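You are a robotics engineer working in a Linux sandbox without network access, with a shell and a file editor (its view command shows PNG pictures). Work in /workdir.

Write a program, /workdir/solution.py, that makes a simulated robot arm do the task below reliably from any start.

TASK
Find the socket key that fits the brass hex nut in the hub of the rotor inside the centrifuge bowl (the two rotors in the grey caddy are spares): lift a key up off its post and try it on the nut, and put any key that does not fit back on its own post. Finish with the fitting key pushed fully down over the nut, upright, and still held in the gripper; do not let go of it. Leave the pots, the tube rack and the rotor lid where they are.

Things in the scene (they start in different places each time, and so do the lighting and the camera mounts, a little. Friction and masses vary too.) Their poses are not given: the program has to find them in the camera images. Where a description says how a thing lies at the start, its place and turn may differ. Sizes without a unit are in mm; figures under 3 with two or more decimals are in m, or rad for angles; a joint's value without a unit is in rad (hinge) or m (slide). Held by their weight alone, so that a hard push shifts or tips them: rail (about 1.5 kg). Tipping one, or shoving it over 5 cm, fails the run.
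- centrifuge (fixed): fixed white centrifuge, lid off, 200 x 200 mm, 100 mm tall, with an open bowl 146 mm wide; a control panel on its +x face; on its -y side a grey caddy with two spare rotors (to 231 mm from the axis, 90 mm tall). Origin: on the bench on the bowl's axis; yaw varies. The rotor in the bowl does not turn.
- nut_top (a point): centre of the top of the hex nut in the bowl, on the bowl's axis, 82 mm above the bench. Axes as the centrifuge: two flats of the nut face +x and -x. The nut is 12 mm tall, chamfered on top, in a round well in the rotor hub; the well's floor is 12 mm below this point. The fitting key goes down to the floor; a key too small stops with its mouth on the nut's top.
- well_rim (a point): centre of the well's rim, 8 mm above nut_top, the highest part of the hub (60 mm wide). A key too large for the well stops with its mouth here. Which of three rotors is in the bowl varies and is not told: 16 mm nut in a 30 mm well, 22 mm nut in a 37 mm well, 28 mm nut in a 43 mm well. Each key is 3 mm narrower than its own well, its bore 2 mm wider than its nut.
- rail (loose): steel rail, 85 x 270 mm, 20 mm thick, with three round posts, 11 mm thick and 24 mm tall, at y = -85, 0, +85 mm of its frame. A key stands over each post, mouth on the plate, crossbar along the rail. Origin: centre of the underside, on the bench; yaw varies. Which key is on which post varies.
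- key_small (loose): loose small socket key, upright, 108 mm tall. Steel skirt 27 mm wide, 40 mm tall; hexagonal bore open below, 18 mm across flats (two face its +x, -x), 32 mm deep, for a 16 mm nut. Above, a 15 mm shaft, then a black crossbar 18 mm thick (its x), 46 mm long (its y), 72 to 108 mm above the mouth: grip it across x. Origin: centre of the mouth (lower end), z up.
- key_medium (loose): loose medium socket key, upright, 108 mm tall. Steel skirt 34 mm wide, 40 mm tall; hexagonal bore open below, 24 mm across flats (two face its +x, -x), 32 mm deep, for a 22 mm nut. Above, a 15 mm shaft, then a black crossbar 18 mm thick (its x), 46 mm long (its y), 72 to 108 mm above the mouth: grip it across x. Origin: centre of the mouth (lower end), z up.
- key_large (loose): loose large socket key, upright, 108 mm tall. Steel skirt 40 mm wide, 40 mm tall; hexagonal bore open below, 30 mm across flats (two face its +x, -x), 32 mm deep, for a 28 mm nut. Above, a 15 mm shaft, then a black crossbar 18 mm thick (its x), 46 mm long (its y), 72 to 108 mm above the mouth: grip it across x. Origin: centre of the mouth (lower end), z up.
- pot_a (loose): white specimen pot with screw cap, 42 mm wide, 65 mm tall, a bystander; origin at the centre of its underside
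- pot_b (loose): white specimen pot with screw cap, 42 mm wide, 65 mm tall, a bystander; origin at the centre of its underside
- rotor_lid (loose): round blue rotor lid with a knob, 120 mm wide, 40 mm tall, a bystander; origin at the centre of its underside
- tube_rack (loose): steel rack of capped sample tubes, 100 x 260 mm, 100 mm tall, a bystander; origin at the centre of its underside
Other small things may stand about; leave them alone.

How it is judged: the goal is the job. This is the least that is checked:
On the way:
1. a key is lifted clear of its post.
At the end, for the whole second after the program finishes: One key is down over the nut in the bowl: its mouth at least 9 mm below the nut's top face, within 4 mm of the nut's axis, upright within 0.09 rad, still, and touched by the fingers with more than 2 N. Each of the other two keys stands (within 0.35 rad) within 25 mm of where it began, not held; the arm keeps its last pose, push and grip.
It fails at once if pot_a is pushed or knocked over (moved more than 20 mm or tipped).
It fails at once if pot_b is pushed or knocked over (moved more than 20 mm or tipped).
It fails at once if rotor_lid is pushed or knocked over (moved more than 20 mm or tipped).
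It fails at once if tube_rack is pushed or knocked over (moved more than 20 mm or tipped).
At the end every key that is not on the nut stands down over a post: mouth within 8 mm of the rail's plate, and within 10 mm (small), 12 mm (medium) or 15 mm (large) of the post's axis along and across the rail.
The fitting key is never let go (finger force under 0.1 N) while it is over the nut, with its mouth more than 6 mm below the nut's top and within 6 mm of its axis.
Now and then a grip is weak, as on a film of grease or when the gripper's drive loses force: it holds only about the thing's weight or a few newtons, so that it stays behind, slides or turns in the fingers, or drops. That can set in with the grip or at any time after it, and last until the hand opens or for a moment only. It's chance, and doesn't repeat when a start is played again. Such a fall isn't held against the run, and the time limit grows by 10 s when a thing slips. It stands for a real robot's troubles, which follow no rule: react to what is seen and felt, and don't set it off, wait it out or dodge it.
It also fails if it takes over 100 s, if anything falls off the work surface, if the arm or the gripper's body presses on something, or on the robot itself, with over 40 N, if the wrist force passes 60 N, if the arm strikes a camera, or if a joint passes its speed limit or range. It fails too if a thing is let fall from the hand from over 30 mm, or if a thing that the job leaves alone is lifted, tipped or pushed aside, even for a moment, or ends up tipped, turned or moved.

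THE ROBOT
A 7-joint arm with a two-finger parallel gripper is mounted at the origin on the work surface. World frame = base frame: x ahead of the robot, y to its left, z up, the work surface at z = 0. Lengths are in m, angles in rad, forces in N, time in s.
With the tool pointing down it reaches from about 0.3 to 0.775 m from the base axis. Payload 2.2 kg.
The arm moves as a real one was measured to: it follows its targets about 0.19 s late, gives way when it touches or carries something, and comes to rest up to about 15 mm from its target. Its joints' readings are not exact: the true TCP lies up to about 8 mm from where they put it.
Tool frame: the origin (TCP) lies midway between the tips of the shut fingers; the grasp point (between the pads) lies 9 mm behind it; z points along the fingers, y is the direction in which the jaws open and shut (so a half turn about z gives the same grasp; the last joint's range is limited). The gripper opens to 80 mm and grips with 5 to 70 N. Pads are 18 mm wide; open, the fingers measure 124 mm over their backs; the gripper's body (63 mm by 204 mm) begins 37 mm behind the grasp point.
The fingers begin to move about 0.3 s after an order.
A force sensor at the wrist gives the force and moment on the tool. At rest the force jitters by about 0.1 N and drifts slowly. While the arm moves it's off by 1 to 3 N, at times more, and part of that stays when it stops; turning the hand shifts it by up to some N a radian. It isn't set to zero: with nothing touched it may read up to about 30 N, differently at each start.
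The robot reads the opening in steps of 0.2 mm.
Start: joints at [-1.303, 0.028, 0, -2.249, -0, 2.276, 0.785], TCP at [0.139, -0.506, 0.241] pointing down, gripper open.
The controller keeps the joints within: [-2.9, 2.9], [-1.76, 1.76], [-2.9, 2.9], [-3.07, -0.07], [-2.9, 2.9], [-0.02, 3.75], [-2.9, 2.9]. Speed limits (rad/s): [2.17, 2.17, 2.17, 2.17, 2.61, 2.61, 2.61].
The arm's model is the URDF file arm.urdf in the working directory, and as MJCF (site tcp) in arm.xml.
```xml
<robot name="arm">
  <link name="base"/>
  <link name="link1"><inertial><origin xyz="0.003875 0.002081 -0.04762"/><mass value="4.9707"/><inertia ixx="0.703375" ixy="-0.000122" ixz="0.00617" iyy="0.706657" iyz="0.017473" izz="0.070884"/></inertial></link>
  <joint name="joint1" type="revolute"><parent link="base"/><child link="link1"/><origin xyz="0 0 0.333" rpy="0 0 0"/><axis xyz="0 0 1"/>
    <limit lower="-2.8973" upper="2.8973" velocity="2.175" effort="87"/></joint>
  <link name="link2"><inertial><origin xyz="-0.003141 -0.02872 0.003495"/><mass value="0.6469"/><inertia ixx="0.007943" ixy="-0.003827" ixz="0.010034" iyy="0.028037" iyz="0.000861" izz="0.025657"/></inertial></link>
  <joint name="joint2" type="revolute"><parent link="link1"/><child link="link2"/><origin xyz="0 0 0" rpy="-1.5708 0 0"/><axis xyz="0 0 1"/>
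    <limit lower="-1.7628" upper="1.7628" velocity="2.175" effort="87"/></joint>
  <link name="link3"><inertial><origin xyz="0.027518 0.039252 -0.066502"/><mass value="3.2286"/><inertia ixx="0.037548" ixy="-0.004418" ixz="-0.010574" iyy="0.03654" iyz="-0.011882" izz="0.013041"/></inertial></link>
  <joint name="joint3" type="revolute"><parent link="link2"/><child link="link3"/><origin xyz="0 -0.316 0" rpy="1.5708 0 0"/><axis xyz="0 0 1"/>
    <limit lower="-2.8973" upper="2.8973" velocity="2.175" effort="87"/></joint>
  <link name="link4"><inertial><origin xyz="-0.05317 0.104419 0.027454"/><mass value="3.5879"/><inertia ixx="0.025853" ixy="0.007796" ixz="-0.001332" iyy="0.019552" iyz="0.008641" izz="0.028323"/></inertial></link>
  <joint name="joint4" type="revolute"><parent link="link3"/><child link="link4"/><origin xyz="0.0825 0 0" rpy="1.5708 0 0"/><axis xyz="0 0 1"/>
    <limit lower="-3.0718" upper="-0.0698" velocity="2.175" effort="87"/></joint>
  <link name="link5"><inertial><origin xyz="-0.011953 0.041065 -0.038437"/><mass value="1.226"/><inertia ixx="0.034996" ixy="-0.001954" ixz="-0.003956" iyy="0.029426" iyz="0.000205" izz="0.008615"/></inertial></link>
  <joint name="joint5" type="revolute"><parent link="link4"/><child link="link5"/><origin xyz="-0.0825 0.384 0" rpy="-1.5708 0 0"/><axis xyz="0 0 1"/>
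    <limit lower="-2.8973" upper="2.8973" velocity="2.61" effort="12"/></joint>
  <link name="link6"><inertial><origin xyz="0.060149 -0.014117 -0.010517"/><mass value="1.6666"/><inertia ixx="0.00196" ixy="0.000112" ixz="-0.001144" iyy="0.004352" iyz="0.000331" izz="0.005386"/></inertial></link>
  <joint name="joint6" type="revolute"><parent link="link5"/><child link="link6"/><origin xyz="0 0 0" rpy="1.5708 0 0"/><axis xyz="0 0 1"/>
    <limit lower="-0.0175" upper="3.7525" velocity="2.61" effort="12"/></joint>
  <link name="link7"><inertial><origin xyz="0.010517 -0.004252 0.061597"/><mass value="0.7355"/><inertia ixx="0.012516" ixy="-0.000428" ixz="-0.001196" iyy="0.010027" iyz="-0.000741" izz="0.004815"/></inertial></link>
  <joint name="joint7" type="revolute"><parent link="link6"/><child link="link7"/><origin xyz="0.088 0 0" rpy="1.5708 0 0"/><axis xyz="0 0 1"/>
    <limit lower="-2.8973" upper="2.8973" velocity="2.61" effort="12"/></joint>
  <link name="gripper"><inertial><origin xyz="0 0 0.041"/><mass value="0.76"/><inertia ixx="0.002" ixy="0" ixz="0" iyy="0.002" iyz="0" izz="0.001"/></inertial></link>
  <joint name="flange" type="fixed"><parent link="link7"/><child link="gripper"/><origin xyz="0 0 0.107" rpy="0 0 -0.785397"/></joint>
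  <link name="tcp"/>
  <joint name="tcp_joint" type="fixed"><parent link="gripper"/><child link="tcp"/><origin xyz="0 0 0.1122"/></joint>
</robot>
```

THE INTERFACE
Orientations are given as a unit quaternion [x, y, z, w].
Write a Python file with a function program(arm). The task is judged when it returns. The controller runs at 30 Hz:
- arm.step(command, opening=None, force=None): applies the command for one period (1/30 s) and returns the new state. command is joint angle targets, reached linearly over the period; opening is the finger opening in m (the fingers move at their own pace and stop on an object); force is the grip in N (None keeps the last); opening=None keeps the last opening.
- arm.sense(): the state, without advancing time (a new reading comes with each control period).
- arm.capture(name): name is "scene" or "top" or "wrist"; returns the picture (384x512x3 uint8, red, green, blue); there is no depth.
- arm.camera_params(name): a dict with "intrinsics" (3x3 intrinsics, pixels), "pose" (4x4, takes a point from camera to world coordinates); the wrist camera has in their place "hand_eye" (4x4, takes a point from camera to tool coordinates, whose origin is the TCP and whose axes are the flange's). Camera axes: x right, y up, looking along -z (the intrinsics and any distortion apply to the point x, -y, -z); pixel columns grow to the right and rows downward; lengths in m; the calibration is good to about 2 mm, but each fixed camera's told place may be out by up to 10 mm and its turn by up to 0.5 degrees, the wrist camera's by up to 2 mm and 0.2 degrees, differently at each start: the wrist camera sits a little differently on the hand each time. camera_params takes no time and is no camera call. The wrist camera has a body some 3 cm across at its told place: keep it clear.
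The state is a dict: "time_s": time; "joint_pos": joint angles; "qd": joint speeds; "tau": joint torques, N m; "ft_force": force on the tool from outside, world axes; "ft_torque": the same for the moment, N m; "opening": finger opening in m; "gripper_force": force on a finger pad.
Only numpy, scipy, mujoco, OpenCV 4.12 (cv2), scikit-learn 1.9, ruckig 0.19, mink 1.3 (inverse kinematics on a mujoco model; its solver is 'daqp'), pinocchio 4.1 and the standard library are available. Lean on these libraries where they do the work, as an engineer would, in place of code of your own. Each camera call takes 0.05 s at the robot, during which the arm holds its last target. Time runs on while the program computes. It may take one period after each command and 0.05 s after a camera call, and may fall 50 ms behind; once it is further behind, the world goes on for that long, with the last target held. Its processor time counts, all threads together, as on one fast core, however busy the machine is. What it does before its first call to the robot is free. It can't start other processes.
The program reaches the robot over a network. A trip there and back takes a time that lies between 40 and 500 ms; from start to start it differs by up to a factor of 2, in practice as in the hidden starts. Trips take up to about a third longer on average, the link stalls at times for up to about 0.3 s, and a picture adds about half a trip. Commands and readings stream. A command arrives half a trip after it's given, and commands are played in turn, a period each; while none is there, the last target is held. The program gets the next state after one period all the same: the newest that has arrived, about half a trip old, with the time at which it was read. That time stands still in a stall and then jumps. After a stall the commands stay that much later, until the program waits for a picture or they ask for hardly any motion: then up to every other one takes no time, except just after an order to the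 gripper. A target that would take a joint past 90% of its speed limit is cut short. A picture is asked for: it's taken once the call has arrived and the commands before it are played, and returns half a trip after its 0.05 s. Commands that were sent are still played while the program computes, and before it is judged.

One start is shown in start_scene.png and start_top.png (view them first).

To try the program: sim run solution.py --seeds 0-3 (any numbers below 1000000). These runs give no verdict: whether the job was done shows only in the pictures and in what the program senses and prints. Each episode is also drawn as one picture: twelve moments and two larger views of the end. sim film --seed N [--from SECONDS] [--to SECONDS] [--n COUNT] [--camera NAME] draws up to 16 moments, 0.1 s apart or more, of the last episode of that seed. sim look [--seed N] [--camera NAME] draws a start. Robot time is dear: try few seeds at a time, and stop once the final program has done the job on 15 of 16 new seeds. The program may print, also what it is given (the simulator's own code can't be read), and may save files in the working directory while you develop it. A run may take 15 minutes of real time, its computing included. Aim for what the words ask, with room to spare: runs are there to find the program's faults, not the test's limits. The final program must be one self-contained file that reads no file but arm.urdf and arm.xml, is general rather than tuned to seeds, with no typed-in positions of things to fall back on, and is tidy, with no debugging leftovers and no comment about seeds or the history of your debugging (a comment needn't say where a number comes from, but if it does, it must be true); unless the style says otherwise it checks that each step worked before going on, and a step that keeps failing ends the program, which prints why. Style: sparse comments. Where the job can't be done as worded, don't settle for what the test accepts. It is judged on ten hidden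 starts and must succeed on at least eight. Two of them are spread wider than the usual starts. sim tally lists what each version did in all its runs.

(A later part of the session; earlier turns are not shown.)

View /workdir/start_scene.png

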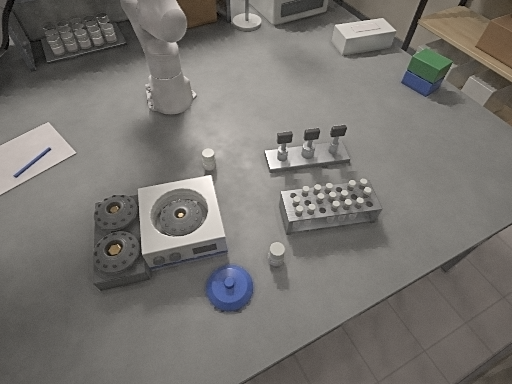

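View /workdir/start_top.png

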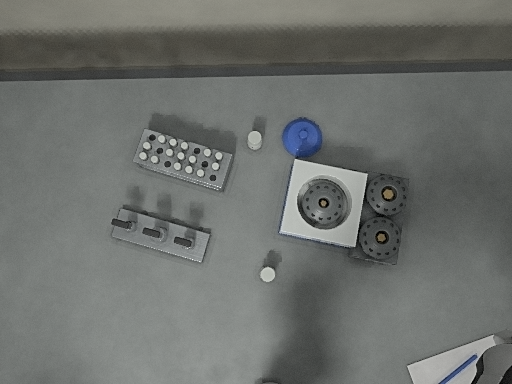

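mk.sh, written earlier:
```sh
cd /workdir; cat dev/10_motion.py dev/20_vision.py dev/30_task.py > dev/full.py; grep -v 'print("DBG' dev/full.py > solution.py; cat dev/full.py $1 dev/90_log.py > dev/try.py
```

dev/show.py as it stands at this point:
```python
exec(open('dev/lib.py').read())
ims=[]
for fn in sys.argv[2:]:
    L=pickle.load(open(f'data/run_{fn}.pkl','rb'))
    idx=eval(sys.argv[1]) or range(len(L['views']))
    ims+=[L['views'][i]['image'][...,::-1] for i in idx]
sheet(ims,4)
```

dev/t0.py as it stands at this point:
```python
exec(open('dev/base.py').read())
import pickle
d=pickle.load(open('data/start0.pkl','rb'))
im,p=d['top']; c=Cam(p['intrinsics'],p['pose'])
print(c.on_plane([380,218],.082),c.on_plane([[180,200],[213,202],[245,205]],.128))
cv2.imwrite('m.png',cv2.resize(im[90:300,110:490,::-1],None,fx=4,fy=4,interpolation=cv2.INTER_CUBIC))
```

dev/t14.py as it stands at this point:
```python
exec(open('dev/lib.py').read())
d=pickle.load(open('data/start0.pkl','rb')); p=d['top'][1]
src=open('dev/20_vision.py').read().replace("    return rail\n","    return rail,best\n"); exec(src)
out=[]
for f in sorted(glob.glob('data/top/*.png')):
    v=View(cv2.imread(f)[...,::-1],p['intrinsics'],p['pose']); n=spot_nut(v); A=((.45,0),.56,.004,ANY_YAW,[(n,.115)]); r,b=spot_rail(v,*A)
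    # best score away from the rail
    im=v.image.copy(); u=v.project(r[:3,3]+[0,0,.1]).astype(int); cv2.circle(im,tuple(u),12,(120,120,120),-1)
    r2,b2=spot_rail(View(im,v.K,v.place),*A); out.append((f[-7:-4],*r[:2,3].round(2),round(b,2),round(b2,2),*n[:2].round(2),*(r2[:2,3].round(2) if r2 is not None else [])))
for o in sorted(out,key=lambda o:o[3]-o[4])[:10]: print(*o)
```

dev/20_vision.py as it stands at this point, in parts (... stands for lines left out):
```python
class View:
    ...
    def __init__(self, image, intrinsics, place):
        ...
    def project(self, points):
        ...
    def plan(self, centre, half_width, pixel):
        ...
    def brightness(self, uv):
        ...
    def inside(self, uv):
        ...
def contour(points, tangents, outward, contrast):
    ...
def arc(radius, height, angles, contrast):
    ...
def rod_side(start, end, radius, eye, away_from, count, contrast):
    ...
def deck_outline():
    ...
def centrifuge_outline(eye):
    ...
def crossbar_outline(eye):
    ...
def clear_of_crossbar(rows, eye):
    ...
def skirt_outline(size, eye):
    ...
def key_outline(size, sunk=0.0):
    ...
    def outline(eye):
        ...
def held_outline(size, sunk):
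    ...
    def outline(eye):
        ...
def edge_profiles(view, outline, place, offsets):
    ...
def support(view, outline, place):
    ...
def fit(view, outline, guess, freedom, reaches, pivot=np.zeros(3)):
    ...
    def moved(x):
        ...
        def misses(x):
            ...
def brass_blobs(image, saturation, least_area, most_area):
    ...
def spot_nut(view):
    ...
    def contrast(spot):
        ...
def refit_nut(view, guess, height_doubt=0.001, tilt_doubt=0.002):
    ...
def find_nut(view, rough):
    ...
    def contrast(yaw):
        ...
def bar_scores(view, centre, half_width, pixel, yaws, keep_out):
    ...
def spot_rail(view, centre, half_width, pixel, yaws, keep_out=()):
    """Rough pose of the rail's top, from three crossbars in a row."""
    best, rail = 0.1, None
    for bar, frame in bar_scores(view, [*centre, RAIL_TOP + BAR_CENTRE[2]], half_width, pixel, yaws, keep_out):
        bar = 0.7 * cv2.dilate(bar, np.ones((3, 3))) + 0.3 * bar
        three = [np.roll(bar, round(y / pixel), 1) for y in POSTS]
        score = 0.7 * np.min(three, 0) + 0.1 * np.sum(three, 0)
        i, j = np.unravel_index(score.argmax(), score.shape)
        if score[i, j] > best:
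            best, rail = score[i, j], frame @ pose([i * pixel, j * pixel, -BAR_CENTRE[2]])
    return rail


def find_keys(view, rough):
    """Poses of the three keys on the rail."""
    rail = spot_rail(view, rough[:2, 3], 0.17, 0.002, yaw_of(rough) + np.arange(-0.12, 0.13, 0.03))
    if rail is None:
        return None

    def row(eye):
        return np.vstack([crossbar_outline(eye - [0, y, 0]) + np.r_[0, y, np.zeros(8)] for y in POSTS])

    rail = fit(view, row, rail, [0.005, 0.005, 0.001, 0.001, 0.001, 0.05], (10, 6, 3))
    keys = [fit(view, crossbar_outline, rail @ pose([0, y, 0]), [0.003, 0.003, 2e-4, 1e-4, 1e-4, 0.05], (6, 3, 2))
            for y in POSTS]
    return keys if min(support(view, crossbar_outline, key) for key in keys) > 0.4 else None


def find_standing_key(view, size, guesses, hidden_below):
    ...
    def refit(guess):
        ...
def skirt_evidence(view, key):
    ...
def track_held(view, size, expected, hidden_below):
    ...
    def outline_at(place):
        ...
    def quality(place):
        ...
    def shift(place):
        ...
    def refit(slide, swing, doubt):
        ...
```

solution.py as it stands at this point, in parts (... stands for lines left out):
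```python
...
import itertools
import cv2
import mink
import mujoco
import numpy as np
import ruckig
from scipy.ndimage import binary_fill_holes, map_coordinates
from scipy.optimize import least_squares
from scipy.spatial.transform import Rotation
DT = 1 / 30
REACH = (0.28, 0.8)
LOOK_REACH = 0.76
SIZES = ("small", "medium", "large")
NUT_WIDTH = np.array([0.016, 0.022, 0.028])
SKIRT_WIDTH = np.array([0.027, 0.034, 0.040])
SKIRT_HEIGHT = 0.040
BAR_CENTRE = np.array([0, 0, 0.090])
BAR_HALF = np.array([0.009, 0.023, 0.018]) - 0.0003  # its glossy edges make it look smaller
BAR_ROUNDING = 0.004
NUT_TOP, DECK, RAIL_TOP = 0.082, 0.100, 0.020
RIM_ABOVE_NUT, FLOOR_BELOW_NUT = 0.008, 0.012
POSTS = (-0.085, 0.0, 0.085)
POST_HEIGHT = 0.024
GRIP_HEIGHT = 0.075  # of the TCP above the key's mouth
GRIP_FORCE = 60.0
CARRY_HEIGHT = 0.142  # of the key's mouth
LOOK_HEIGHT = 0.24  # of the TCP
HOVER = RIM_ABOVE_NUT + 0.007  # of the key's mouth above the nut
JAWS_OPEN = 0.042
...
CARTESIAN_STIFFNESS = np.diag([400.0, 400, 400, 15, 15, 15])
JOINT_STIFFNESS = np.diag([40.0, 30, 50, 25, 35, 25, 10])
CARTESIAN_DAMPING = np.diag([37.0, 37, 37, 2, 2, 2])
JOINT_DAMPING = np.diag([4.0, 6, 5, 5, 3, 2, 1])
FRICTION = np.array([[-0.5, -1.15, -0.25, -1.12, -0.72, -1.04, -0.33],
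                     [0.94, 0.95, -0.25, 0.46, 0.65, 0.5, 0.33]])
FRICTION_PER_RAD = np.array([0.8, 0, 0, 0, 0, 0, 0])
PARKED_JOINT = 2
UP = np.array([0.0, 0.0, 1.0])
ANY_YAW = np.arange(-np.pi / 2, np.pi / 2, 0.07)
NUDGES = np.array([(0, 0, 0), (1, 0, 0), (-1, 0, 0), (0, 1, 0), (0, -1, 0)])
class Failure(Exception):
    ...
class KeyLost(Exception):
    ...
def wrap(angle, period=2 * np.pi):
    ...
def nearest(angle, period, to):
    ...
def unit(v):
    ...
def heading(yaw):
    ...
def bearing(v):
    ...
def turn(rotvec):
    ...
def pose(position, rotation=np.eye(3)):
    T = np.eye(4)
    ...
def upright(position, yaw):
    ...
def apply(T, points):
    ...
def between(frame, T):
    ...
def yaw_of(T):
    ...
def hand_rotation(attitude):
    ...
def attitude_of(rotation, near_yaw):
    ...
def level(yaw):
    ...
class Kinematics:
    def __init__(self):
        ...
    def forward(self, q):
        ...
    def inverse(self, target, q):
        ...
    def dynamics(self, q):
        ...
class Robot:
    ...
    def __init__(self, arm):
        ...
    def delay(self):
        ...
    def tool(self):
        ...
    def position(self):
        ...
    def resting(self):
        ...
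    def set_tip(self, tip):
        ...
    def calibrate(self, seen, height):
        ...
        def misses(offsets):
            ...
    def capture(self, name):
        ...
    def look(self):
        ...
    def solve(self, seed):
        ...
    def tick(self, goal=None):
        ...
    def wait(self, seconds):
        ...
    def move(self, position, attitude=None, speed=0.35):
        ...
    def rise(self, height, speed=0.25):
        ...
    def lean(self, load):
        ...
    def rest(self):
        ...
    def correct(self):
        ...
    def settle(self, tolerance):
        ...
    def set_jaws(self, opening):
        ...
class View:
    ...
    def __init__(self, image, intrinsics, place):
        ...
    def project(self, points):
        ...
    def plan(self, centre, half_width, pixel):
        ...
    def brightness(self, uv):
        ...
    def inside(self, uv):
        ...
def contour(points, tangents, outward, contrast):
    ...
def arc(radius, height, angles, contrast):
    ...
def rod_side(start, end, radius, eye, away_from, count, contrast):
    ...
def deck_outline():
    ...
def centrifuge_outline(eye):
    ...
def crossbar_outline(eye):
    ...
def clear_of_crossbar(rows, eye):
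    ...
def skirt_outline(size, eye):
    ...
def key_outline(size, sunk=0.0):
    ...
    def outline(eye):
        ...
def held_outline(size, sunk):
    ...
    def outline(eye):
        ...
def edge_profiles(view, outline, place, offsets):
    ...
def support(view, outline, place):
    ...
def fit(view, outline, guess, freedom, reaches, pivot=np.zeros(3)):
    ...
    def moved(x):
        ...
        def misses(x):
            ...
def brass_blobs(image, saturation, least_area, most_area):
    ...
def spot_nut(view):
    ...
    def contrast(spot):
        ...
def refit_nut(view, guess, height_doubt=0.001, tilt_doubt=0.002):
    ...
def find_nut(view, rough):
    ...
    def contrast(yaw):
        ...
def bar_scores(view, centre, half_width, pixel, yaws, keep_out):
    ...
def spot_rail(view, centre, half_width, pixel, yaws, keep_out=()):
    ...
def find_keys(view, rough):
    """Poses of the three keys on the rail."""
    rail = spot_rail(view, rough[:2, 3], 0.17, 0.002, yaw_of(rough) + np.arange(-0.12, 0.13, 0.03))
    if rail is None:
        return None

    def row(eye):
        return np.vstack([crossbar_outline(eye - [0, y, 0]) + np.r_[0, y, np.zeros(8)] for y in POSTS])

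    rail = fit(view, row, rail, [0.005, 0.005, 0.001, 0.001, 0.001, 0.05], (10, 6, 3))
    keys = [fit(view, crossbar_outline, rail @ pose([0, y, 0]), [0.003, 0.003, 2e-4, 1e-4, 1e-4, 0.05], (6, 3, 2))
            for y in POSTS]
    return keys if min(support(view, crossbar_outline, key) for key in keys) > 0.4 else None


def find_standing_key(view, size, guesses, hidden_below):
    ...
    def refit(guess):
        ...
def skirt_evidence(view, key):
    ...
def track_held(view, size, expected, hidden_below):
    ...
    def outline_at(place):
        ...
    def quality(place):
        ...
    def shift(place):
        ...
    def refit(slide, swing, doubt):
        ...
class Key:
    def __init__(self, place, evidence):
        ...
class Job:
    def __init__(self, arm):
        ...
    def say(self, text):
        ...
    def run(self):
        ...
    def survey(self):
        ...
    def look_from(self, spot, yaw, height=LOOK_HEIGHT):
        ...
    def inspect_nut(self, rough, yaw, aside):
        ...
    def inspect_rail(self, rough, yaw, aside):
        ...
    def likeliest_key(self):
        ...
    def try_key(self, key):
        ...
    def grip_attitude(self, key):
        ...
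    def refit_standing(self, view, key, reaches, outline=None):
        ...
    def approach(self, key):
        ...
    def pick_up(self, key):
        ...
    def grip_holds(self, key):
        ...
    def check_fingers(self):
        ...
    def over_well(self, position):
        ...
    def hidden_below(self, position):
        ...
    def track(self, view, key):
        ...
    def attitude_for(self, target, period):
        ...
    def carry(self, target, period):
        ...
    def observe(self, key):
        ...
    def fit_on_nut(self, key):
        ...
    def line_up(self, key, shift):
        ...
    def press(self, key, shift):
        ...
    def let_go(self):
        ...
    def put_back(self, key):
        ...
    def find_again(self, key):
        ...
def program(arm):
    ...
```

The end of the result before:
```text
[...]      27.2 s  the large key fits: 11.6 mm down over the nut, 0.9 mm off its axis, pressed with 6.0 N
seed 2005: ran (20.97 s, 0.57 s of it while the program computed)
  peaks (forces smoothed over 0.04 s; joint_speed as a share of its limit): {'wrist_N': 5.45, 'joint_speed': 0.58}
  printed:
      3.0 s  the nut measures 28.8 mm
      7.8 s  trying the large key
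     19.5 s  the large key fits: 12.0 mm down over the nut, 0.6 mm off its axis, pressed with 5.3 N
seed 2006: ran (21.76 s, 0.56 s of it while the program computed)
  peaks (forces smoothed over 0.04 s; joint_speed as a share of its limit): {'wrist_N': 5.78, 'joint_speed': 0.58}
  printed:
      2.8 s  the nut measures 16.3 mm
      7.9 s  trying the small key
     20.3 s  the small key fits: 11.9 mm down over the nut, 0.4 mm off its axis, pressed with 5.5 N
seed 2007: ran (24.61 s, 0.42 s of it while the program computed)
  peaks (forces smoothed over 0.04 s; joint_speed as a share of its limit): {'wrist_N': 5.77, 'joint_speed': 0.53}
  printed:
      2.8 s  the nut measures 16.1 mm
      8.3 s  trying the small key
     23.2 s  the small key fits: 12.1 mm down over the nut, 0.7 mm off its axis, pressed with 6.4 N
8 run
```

```bash
cd /workdir; sim run solution.py --seeds 2008-2015 | grep -v drawn; python - <<'E'
import cv2,numpy as np,glob,os
ims=[]
for s in range(2000,2016):
    f=max(glob.glob(f'pics/film_*_{s}.png'),key=os.path.getmtime); im=cv2.imread(f)
    ims.append(np.hstack([cv2.resize(im[675+120:675+400,190:490],(240,224)),cv2.resize(im[675+60:675+400,700:1150],(296,224))]))
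cv2.imwrite('m.png',np.vstack([np.hstack(ims[i:i+4]) for i in range(0,16,4)]))
E
sim tally solution.py
```

View /workdir/m.png

```text
seed 2008: ran (22.4 s, 0.42 s of it while the program computed)
  peaks (forces smoothed over 0.04 s; joint_speed as a share of its limit): {'wrist_N': 5.68, 'joint_speed': 0.49}
  printed:
      2.7 s  the nut measures 28.5 mm
      7.8 s  trying the large key
     21.0 s  the large key fits: 12.1 mm down over the nut, 0.6 mm off its axis, pressed with 5.5 N
seed 2009: ran (28.08 s, 0.53 s of it while the program computed)
  peaks (forces smoothed over 0.04 s; joint_speed as a share of its limit): {'wrist_N': 5.45, 'joint_speed': 0.57}
  printed:
      2.4 s  the nut measures 22.7 mm
     14.6 s  trying the medium key
     26.7 s  the medium key fits: 12.4 mm down over the nut, 0.1 mm off its axis, pressed with 5.2 N
seed 2010: ran (20.29 s, 0.37 s of it while the program computed)
  peaks (forces smoothed over 0.04 s; joint_speed as a share of its limit): {'wrist_N': 5.52, 'joint_speed': 0.53}
  printed:
      2.4 s  the nut measures 22.3 mm
      7.3 s  trying the medium key
     18.9 s  the medium key fits: 12.4 mm down over the nut, 0.5 mm off its axis, pressed with 5.3 N
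seed 2011: ran (21.72 s, 0.28 s of it while the program computed)
  peaks (forces smoothed over 0.04 s; joint_speed as a share of its limit): {'wrist_N': 5.59, 'joint_speed': 0.59}
  printed:
      2.7 s  the nut measures 22.7 mm
      8.2 s  trying the medium key
     20.4 s  the medium key fits: 11.6 mm down over the nut, 0.7 mm off its axis, pressed with 5.6 N
seed 2012: ran (27.12 s, 0.57 s of it while the program computed)
  peaks (forces smoothed over 0.04 s; joint_speed as a share of its limit): {'wrist_N': 6.07, 'joint_speed': 0.6}
  printed:
      2.7 s  the nut measures 22.2 mm
     14.0 s  trying the medium key
     25.7 s  the medium key fits: 12.5 mm down over the nut, 0.3 mm off its axis, pressed with 4.9 N
seed 2013: ran (21.78 s, 0.4 s of it while the program computed)
  peaks (forces smoothed over 0.04 s; joint_speed as a share of its limit): {'wrist_N': 5.95, 'joint_speed': 0.53}
  printed:
      2.9 s  the nut measures 22.7 mm
      8.0 s  trying the medium key
     20.4 s  the medium key fits: 11.3 mm down over the nut, 1.0 mm off its axis, pressed with 5.5 N
seed 2014: ran (18.63 s, 0.26 s of it while the program computed)
  peaks (forces smoothed over 0.04 s; joint_speed as a share of its limit): {'wrist_N': 5.93, 'joint_speed': 0.59}
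  printed:
      2.5 s  the nut measures 29.1 mm
      7.2 s  trying the large key
     17.3 s  the large key fits: 11.4 mm down over the nut, 0.4 mm off its axis, pressed with 5.3 N
seed 2015: ran (32.51 s, 0.62 s of it while the program computed)
  peaks (forces smoothed over 0.04 s; joint_speed as a share of its limit): {'wrist_N': 7.23, 'joint_speed': 0.59}
  printed:
      2.5 s  the nut measures 29.4 mm
      7.5 s  trying the large key
     12.5 s  the key moved in the fingers: -3 mm, +0.01 rad
     12.5 s  the grip is weak: setting the key down to grip it again
     31.1 s  the large key fits: 12.2 mm down over the nut, 0.6 mm off its axis, pressed with 5.3 N
8 run
versions 1-5: 17 runs
version 6, dev/try.py: 4 runs, on seeds 110,128,149,158; peak wrist force 5 N, highest fall 0 mm, largest shift of a thing to be left alone 0 mm
version 7, dev/try.py: 2 runs, on seeds 1-2; peak wrist force 13 N, highest fall 0 mm, largest shift of a thing to be left alone 0 mm
version 8, dev/try.py: 6 runs, on seeds 3-8; peak wrist force 5 N, highest fall 145 mm, largest shift of a thing to be left alone 1 mm
version 9, dev/try.py: 2 runs, on seeds 5,9; peak wrist force 3 N, highest fall 15 mm, largest shift of a thing to be left alone 0 mm
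version 10, dev/try.py: 2 runs, on seeds 5,9; peak wrist force 6 N, highest fall 16 mm, largest shift of a thing to be left alone 0 mm
version 11, dev/try.py: 2 runs, on seeds 5,9; peak wrist force 8 N, highest fall 14 mm, largest shift of a thing to be left alone 0 mm
version 12, dev/try.py: 3 runs, on seeds 5-6,9; peak wrist force 9 N, highest fall 13 mm, largest shift of a thing to be left alone 0 mm
version 13, dev/try.py: 3 runs, on seeds 5-6,9; peak wrist force 7 N, highest fall 26 mm, largest shift of a thing to be left alone 0 mm
version 14, dev/try.py: 2 runs, on seeds 5,9; peak wrist force 6 N, highest fall 10 mm, largest shift of a thing to be left alone 0 mm
version 15, dev/try.py: 2 runs, on seeds 6,9; peak wrist force 8 N, highest fall 29 mm, largest shift of a thing to be left alone 0 mm
version 16, dev/try.py: 3 runs, on seeds 7,11-12; peak wrist force 17 N, highest fall 0 mm, largest shift of a thing to be left alone 0 mm
version 17, solution.py as it stands: 16 runs, on seeds 2000-2015; peak wrist force 7 N, highest fall 0 mm, largest shift of a thing to be left alone 0 mm
```

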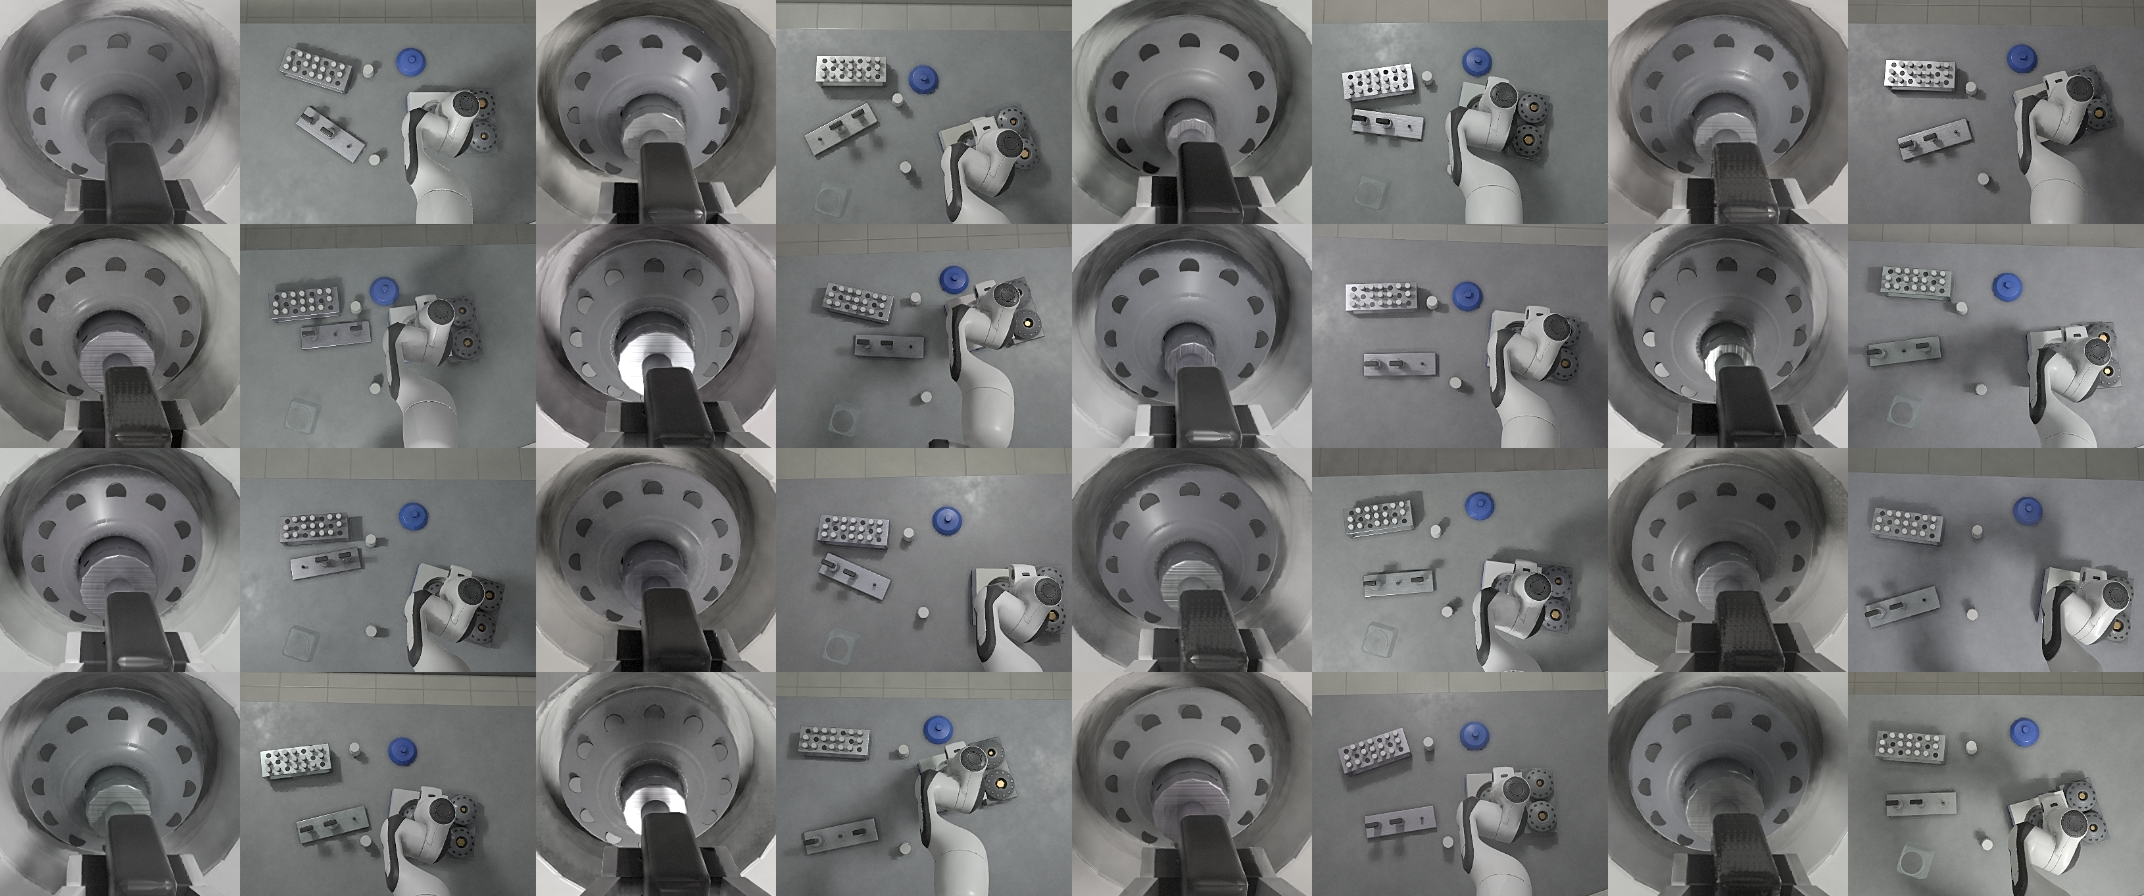

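```bash
cd /workdir; for s in 2009 2012; do f=$(sim film --seed $s --from 4.0 --to 5.5 --n 4 --camera wrist | grep -o '/workdir/[^ ]*png'); cp $f data/f$s.png; f=$(sim look --seed $s --camera top | sed 's/picture: //'); cp $f data/t$s.png; done; python - <<'E'
exec(open('dev/lib.py').read())
p=pickle.load(open('data/start0.pkl','rb'))['top'][1]; rows=[]
for s in (2009,2012):
    v=View(cv2.imread(f'data/t{s}.png')[...,::-1],p['intrinsics'],p['pose']); n=spot_nut(v); r=spot_rail(v,(.45,0),.56,.004,ANY_YAW,[(n,.115)]); print(n,r[:3,3],yaw_of(r))
    im=draw(v,[],1)
    for y in POSTS: cv2.circle(im,tuple(v.project(apply(r,[0,y,.1])).astype(int)),2,(0,0,255),-1)
    f=cv2.imread(f'data/f{s}.png'); print(f.shape); rows.append(np.hstack([im,cv2.resize(f,(int(f.shape[1]*384/f.shape[0]),384))]))
cv2.imwrite('m.png',np.vstack(rows))
E
```

View /workdir/m.png

```text
[ 0.4487 -0.3139  0.082 ] [0.533  0.2265 0.02  ] -0.45079632679489556
(900, 1200, 3)
[ 0.4585 -0.1341  0.082 ] [0.4425 0.1756 0.02  ] 0.24920367320510506
(900, 1200, 3)
```

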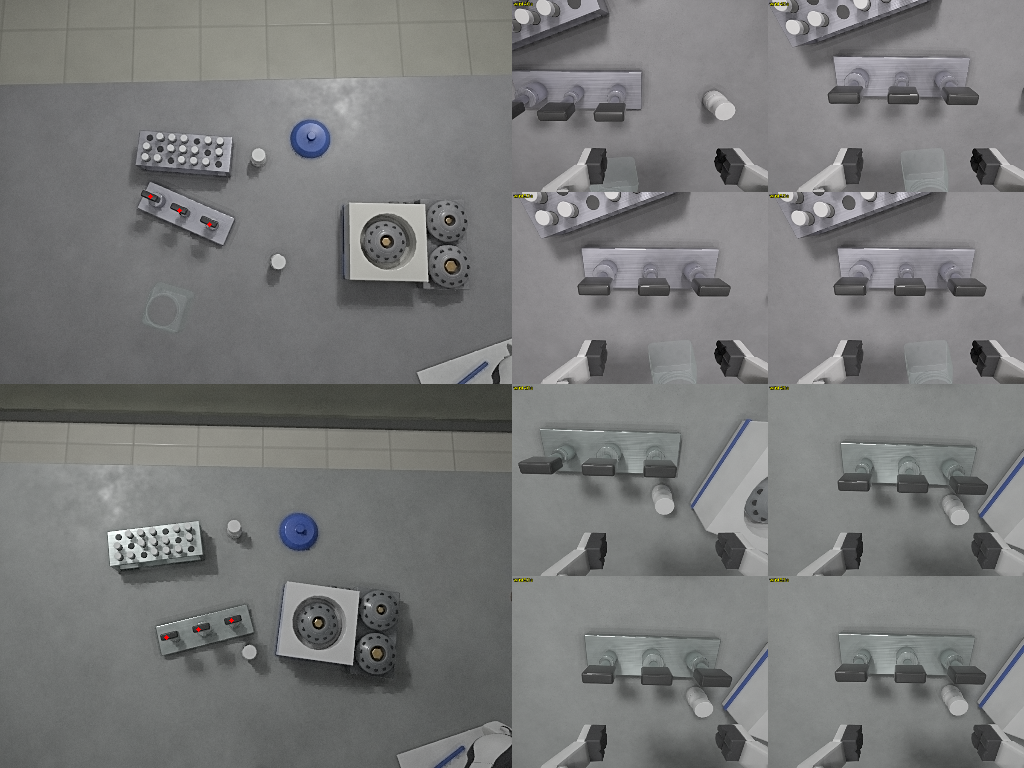

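```bash
cd /workdir; cat > dev/t17.py <<'E'
exec(open('dev/lib.py').read())
import os
src=open('dev/20_vision.py').read().replace("    return keys if min(","    print(np.round([support(view, crossbar_outline, key) for key in keys],2),np.round([between(rail,k)[0,3]*1e3 for k in keys],1),np.round(keys[1][2,3]*1e3,1),end=' '); KK[:]=keys\n    return keys if min(").replace("    return rail\n","    print(round(best,2),end=' '); return rail\n")
KK=[]; exec(src)
he=pickle.load(open('data/start0.pkl','rb'))['wrist'][1]; ims=[]
for s,c,yaw in [(2009,[.533,.2265],-.45),(2012,[.4425,.1756],.25)]:
    f=cv2.resize(cv2.imread(f'data/f{s}.png')[450:,600:],(512,384),interpolation=cv2.INTER_AREA)[...,::-1]
    T=pose([*(np.array(c)+.02*heading(yaw)[:2]),.24],hand_rotation(level(yaw)))
    v=View(f,he['intrinsics'],T@he['hand_eye']); KK[:]=[]; print(s,find_keys(v,upright([*c,.02],yaw)) is not None)
    ims.append(draw(v,[(crossbar_outline,k) for k in KK],3,(110,120,330,130)))
seen=set()
for f in sorted(glob.glob('data/run_*'),key=os.path.getmtime)[::-1]:
    vs,_=load(f[9:-4]); key=tuple(vs[0].place[:3,3].round(4))
    if key in seen: continue
    seen.add(key)
    v=[v for v in vs if v.name=='wrist' and v.tool[1,3]>0][0]; yaw=yaw_of(v.tool); KK[:]=[]
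    print(f,find_keys(v,upright([*(v.tool[:3,3]-.02*heading(yaw))[:2],.02],yaw)) is not None)
sheet(ims,2)
E
python dev/t17.py
```

View /workdir/m.png

```text
0.38 [0.18 0.33 0.17] [ 0.3 -1.   0.2] 20.2 2009 False
0.41 [0.33 0.31 0.27] [ 0.  -2.5 -0.1] 20.2 2012 False
0.82 [1. 1. 1.] [-0.  -0.1  0. ] 20.1 data/run_731543.pkl True
0.47 [0.96 0.98 0.92] [-0.  -0.1 -0. ] 20.1 data/run_102208.pkl True
0.6 [0.99 0.99 0.99] [-0.  -0.1  0.1] 19.8 data/run_504628.pkl True
0.53 [1.   1.   0.98] [-0.  0.  0.] 20.5 data/run_765760.pkl True
0.89 [1. 1. 1.] [ 0.  -0.1  0. ] 20.3 data/run_926104.pkl True
0.67 [0.98 1.   0.96] [-0.  -0.1  0. ] 20.2 data/run_248600.pkl True
0.62 [0.92 1.   1.  ] [-0.1 -0.   0.1] 20.4 data/run_141933.pkl True
0.39 [0.89 0.91 0.96] [ 0.  -0.2 -0. ] 19.6 data/run_781420.pkl True
0.69 [0.99 1.   1.  ] [ 0.  -0.1  0.1] 19.9 data/run_102601.pkl True
0.62 [1. 1. 1.] [ 0.  -0.1  0. ] 20.3 data/run_736075.pkl True
0.62 [1. 1. 1.] [-0.  -0.   0.1] 20.2 data/run_657467.pkl True
0.72 [1.   1.   0.97] [ 0.  -0.1  0.1] 20.1 data/run_233852.pkl True
0.68 [0.98 1.   1.  ] [ 0.  -0.1  0.1] 19.8 data/run_511970.pkl True
0.5 [0.96 0.89 0.89] [-0.1 -0.   0.1] 19.8 data/run_429853.pkl True
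0.46 [0.99 0.95 0.93] [ 0.  -0.1  0. ] 19.7 data/run_647279.pkl True
0.54 [0.98 0.97 0.98] [ 0.  -0.1  0. ] 19.6 data/run_228024.pkl True
0.76 [1. 1. 1.] [-0. -0. -0.] 19.9 data/run_227741.pkl True
0.79 [1. 1. 1.] [-0.1 -0.2 -0. ] 20.4 data/run_223368.pkl True
```

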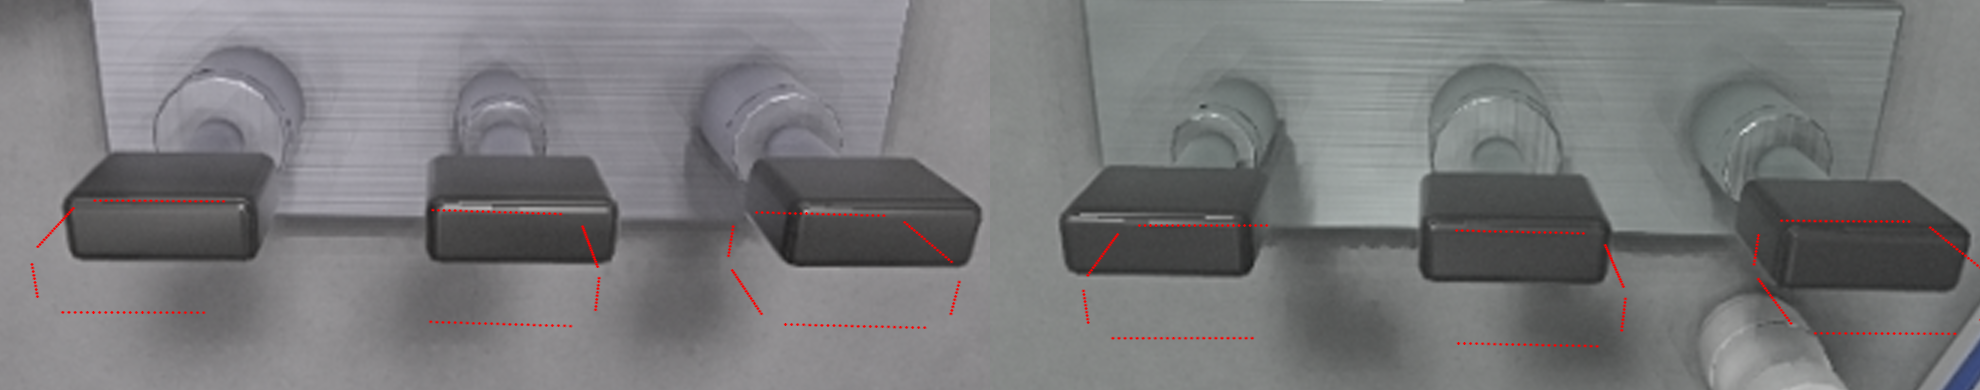

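```bash
cd /workdir; python - <<'E'
s=open('/workdir/dev/20_vision.py').read()
s=s.replace('''    rail = fit(view, row, rail, [0.005, 0.005, 0.001, 0.001, 0.001, 0.05], (10, 6, 3))
''','''    # Shadows beside the crossbars can pull the rough pose aside.
    starts = [rail @ pose([x, y, 0]) for x in (-0.016, -0.008, 0, 0.008, 0.016) for y in (-0.004, 0.004)]
    fits = [fit(view, row, start, [0.005, 0.005, 0.001, 0.001, 0.001, 0.05], (10, 6, 3)) for start in starts]
    rail = max(fits, key=lambda place: support(view, row, place))
''').replace("for key in keys) > 0.4 else None","for key in keys) > 0.5 else None")
open('/workdir/dev/20_vision.py','w').write(s)
E
python dev/t17.py | cut -c1-90; sh dev/mk.sh; grep -c DBG solution.py; sim run solution.py --seeds 3000-3007 | grep -v "drawn\|printed"
```

```text
0.38 [0.95 0.95 0.98] [0.1 0.  0.1] 17.5 2009 True
0.41 [0.94 1.   0.98] [0.1 0.1 0.1] 17.3 2012 True
0.82 [1. 1. 1.] [-0.  -0.1  0. ] 20.1 data/run_731543.pkl True
0.47 [0.96 0.98 0.92] [-0.  -0.1 -0. ] 20.1 data/run_102208.pkl True
0.6 [0.99 0.99 0.99] [ 0.  -0.1  0.1] 19.7 data/run_504628.pkl True
0.53 [1.   1.   0.98] [-0.   0.   0.1] 20.4 data/run_765760.pkl True
0.89 [1. 1. 1.] [ 0.  -0.   0.1] 20.2 data/run_926104.pkl True
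0.67 [0.98 1.   0.96] [-0.  -0.1  0. ] 20.2 data/run_248600.pkl True
0.62 [0.92 1.   1.  ] [-0.1 -0.   0. ] 20.4 data/run_141933.pkl True
0.39 [0.89 0.91 0.96] [ 0.  -0.2 -0. ] 19.6 data/run_781420.pkl True
0.69 [0.99 1.   1.  ] [ 0.1 -0.1  0.1] 19.9 data/run_102601.pkl True
0.62 [1. 1. 1.] [ 0.  -0.1  0. ] 20.3 data/run_736075.pkl True
0.62 [1. 1. 1.] [-0.  -0.   0.1] 20.2 data/run_657467.pkl True
0.72 [1.   1.   0.97] [ 0.  -0.1  0.1] 20.1 data/run_233852.pkl True
0.68 [0.98 1.   1.  ] [ 0.  -0.1  0.1] 19.8 data/run_511970.pkl True
0.5 [0.96 0.89 0.89] [-0.   0.   0.1] 19.8 data/run_429853.pkl True
0.46 [0.99 0.95 0.93] [ 1.1  0.4 -0.1] 19.5 data/run_647279.pkl True
0.54 [0.98 0.97 0.98] [ 0.  -0.1  0.1] 19.6 data/run_228024.pkl True
0.76 [1. 1. 1.] [-0. -0. -0.] 19.9 data/run_227741.pkl True
0.79 [1. 1. 1.] [-0.1 -0.2 -0. ] 20.4 data/run_223368.pkl True
0
seed 3000: ran (39.18 s, 0.88 s of it while the program computed)
  peaks (forces smoothed over 0.04 s; joint_speed as a share of its limit): {'wrist_N': 5.69, 'joint_speed': 0.59}
      2.8 s  the nut measures 16.4 mm
      8.5 s  trying the small key
     12.1 s  the grip is weak: setting the key down to grip it again
     20.5 s  the key is no longer in the fingers
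     23.5 s  found it standing
     37.8 s  the small key fits: 12.5 mm down over the nut, 1.0 mm off its axis, pressed with 4.8 N
seed 3001: ran (24.52 s, 0.81 s of it while the program computed)
  peaks (forces smoothed over 0.04 s; joint_speed as a share of its limit): {'wrist_N': 5.52, 'joint_speed': 0.58}
      3.0 s  the nut measures 16.1 mm
      8.2 s  trying the small key
     23.1 s  the small key fits: 12.2 mm down over the nut, 0.8 mm off its axis, pressed with 5.5 N
seed 3002: ran (20.59 s, 0.6 s of it while the program computed)
  peaks (forces smoothed over 0.04 s; joint_speed as a share of its limit): {'wrist_N': 5.59, 'joint_speed': 0.53}
      2.8 s  the nut measures 28.4 mm
      7.7 s  trying the large key
     19.2 s  the large key fits: 12.1 mm down over the nut, 0.6 mm off its axis, pressed with 5.8 N
seed 3003: ran (23.54 s, 0.6 s of it while the program computed)
  peaks (forces smoothed over 0.04 s; joint_speed as a share of its limit): {'wrist_N': 6.01, 'joint_speed': 0.54}
      2.9 s  the nut measures 28.7 mm
      8.2 s  trying the large key
     22.2 s  the large key fits: 12.4 mm down over the nut, 0.2 mm off its axis, pressed with 5.8 N
seed 3004: ran (22.02 s, 0.78 s of it while the program computed)
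  peaks (forces smoothed over 0.04 s; joint_speed as a share of its limit): {'wrist_N': 5.59, 'joint_speed': 0.58}
      2.8 s  the nut measures 22.5 mm
      8.3 s  trying the medium key
     20.6 s  the medium key fits: 12.1 mm down over the nut, 0.9 mm off its axis, pressed with 5.5 N
seed 3005: ran (21.22 s, 0.84 s of it while the program computed)
  peaks (forces smoothed over 0.04 s; joint_speed as a share of its limit): {'wrist_N': 4.98, 'joint_speed': 0.57}
      2.6 s  the nut measures 28.4 mm
      7.4 s  trying the large key
     19.9 s  the large key fits: 12.2 mm down over the nut, 0.5 mm off its axis, pressed with 5.6 N
seed 3006: ran (21.81 s, 0.54 s of it while the program computed)
  peaks (forces smoothed over 0.04 s; joint_speed as a share of its limit): {'wrist_N': 6.1, 'joint_speed': 0.53}
      2.7 s  the nut measures 22.8 mm
      7.9 s  trying the medium key
     20.4 s  the medium key fits: 12.3 mm down over the nut, 0.3 mm off its axis, pressed with 5.0 N
seed 3007: ran (21.05 s, 0.68 s of it while the program computed)
  peaks (forces smoothed over 0.04 s; joint_speed as a share of its limit): {'wrist_N': 5.73, 'joint_speed': 0.49}
      2.7 s  the nut measures 29.5 mm
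      7.6 s  trying the large key
     19.7 s  the large key fits: 12.3 mm down over the nut, 1.0 mm off its axis, pressed with 5.5 N
8 run
```

```bash
cd /workdir; sim run solution.py --seeds 3008-3015 | grep -v "drawn\|printed"; python - <<'E'
import cv2,numpy as np,glob,os
ims=[]
for s in range(3000,3016):
    f=max(glob.glob(f'pics/film_*_{s}.png'),key=os.path.getmtime); im=cv2.imread(f)
    ims.append(np.hstack([cv2.resize(im[675+120:675+400,190:490],(240,224)),cv2.resize(im[675+60:675+400,700:1150],(296,224))]))
cv2.imwrite('m.png',np.vstack([np.hstack(ims[i:i+4]) for i in range(0,16,4)]))
E
sim tally solution.py | tail -2; grep -n "#\|print(\|open(" solution.py
```

View /workdir/m.png

```text
seed 3008: ran (22.77 s, 0.97 s of it while the program computed)
  peaks (forces smoothed over 0.04 s; joint_speed as a share of its limit): {'wrist_N': 5.26, 'joint_speed': 0.5}
      2.7 s  the nut measures 28.6 mm
      7.6 s  trying the large key
     21.4 s  the large key fits: 12.1 mm down over the nut, 0.6 mm off its axis, pressed with 4.9 N
seed 3009: ran (21.96 s, 0.8 s of it while the program computed)
  peaks (forces smoothed over 0.04 s; joint_speed as a share of its limit): {'wrist_N': 5.57, 'joint_speed': 0.53}
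      2.7 s  the nut measures 23.2 mm
      7.8 s  trying the medium key
     20.6 s  the medium key fits: 12.3 mm down over the nut, 0.4 mm off its axis, pressed with 5.3 N
seed 3010: ran (21.64 s, 0.8 s of it while the program computed)
  peaks (forces smoothed over 0.04 s; joint_speed as a share of its limit): {'wrist_N': 5.62, 'joint_speed': 0.58}
      2.8 s  the nut measures 29.6 mm
      8.2 s  trying the large key
     20.2 s  the large key fits: 11.7 mm down over the nut, 0.8 mm off its axis, pressed with 5.4 N
seed 3011: ran (24.65 s, 0.84 s of it while the program computed)
  peaks (forces smoothed over 0.04 s; joint_speed as a share of its limit): {'wrist_N': 5.49, 'joint_speed': 0.53}
      2.9 s  the nut measures 27.7 mm
      8.6 s  trying the large key
     23.2 s  the large key fits: 12.2 mm down over the nut, 0.7 mm off its axis, pressed with 5.9 N
seed 3012: ran (21.36 s, 0.82 s of it while the program computed)
  peaks (forces smoothed over 0.04 s; joint_speed as a share of its limit): {'wrist_N': 6.12, 'joint_speed': 0.53}
      2.9 s  the nut measures 28.5 mm
      7.8 s  trying the large key
     19.9 s  the large key fits: 11.8 mm down over the nut, 0.8 mm off its axis, pressed with 5.2 N
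seed 3013: ran (20.84 s, 0.78 s of it while the program computed)
  peaks (forces smoothed over 0.04 s; joint_speed as a share of its limit): {'wrist_N': 5.31, 'joint_speed': 0.57}
      2.3 s  the nut measures 28.9 mm
      7.6 s  trying the large key
     19.5 s  the large key fits: 12.1 mm down over the nut, 1.0 mm off its axis, pressed with 5.9 N
seed 3014: ran (23.11 s, 0.73 s of it while the program computed)
  peaks (forces smoothed over 0.04 s; joint_speed as a share of its limit): {'wrist_N': 5.68, 'joint_speed': 0.59}
      2.9 s  the nut measures 29.0 mm
      8.9 s  trying the large key
     21.7 s  the large key fits: 11.6 mm down over the nut, 0.8 mm off its axis, pressed with 5.2 N
seed 3015: ran (20.68 s, 0.93 s of it while the program computed)
  peaks (forces smoothed over 0.04 s; joint_speed as a share of its limit): {'wrist_N': 5.71, 'joint_speed': 0.5}
      2.6 s  the nut measures 22.3 mm
      7.6 s  trying the medium key
     19.3 s  the medium key fits: 12.4 mm down over the nut, 0.9 mm off its axis, pressed with 5.1 N
8 run
version 17, solution.py: 16 runs, on seeds 2000-2015; peak wrist force 7 N, highest fall 0 mm, largest shift of a thing to be left alone 0 mm
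version 18, solution.py as it stands: 16 runs, on seeds 3000-3015; peak wrist force 6 N, highest fall 0 mm, largest shift of a thing to be left alone 0 mm
22:BAR_HALF = np.array([0.009, 0.023, 0.018]) - 0.0003  # its glossy edges make it look smaller
29:GRIP_HEIGHT = 0.075  # of the TCP above the key's mouth
31:CARRY_HEIGHT = 0.142  # of the key's mouth
32:LOOK_HEIGHT = 0.24  # of the TCP
33:HOVER = RIM_ABOVE_NUT + 0.007  # of the key's mouth above the nut
36:# The arm's springs, dampers and joint friction (backward, forward), fitted to its torque readings.
548:    # Shadows beside the crossbars can pull the rough pose aside.
624:        self.held = None  # pose of the gripped key in the tool frame
628:        print(f"{self.robot.state['time_s']:5.1f} s  {text}")
635:            # The closer look may change which key seems the right one.
648:                aside = -0.015 * attempt * heading(yaw)  # a new viewpoint escapes glare
```

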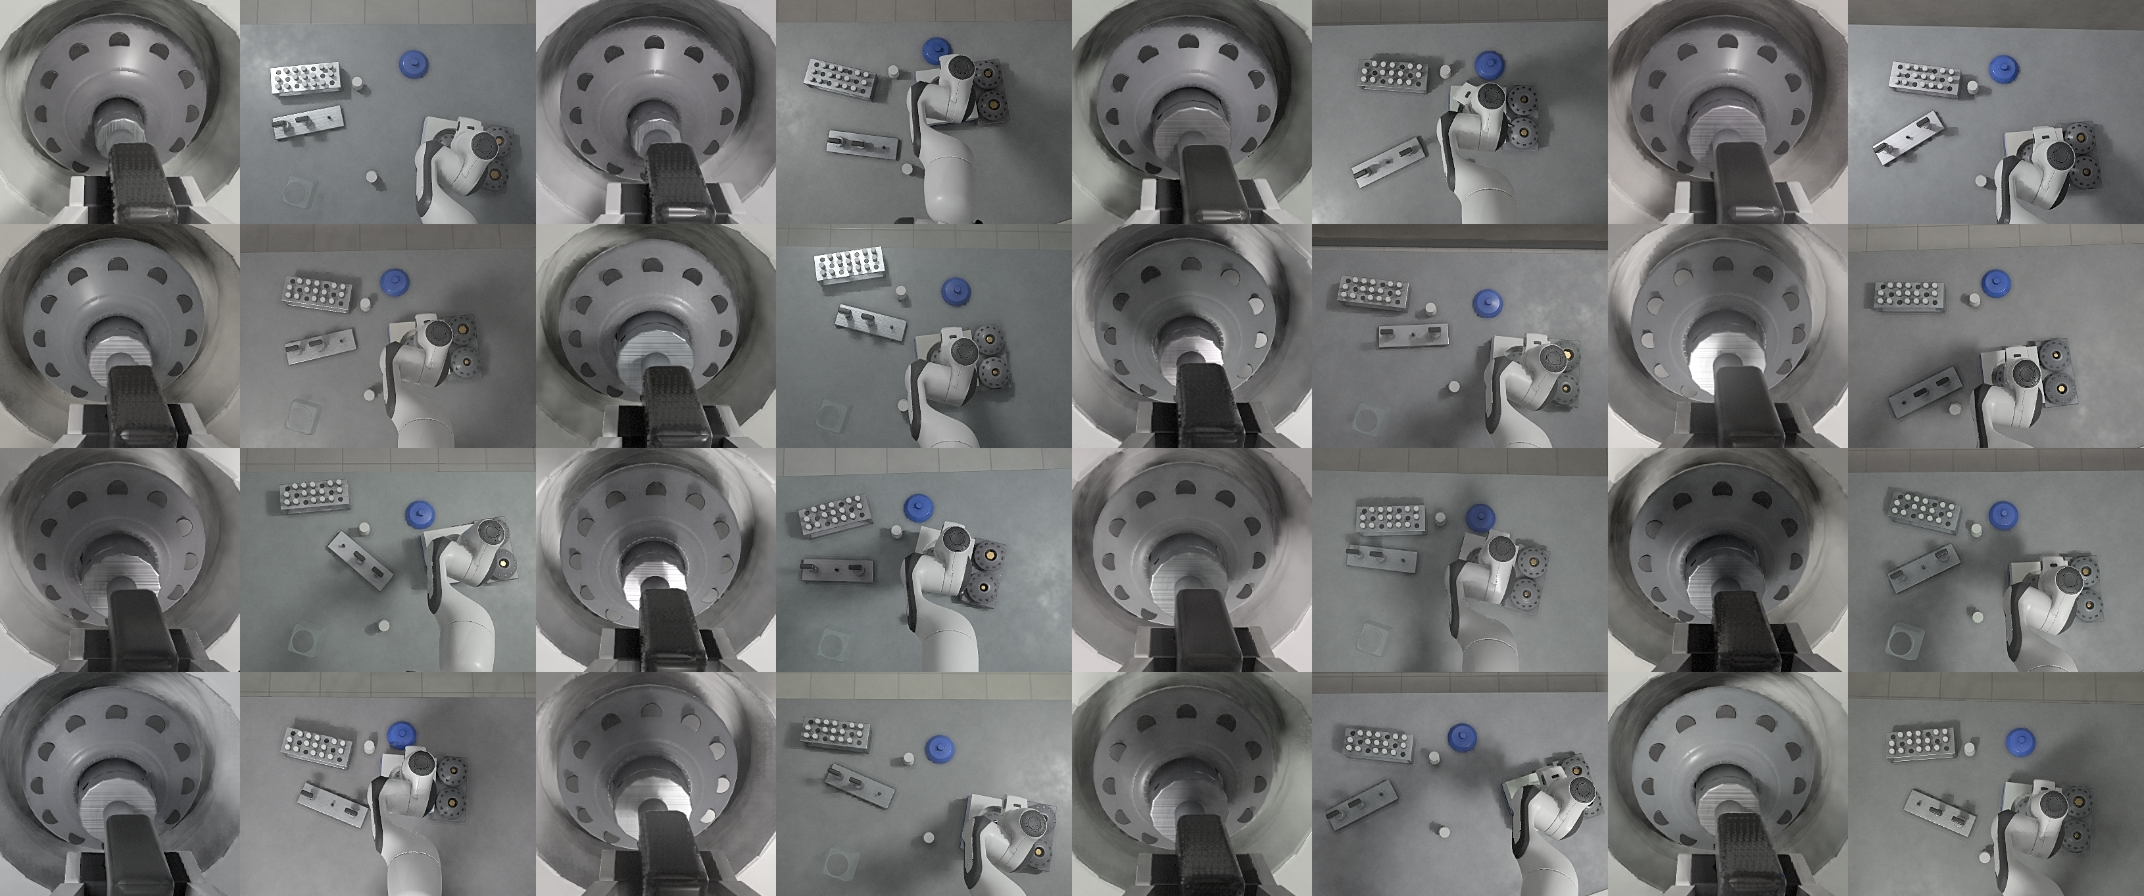

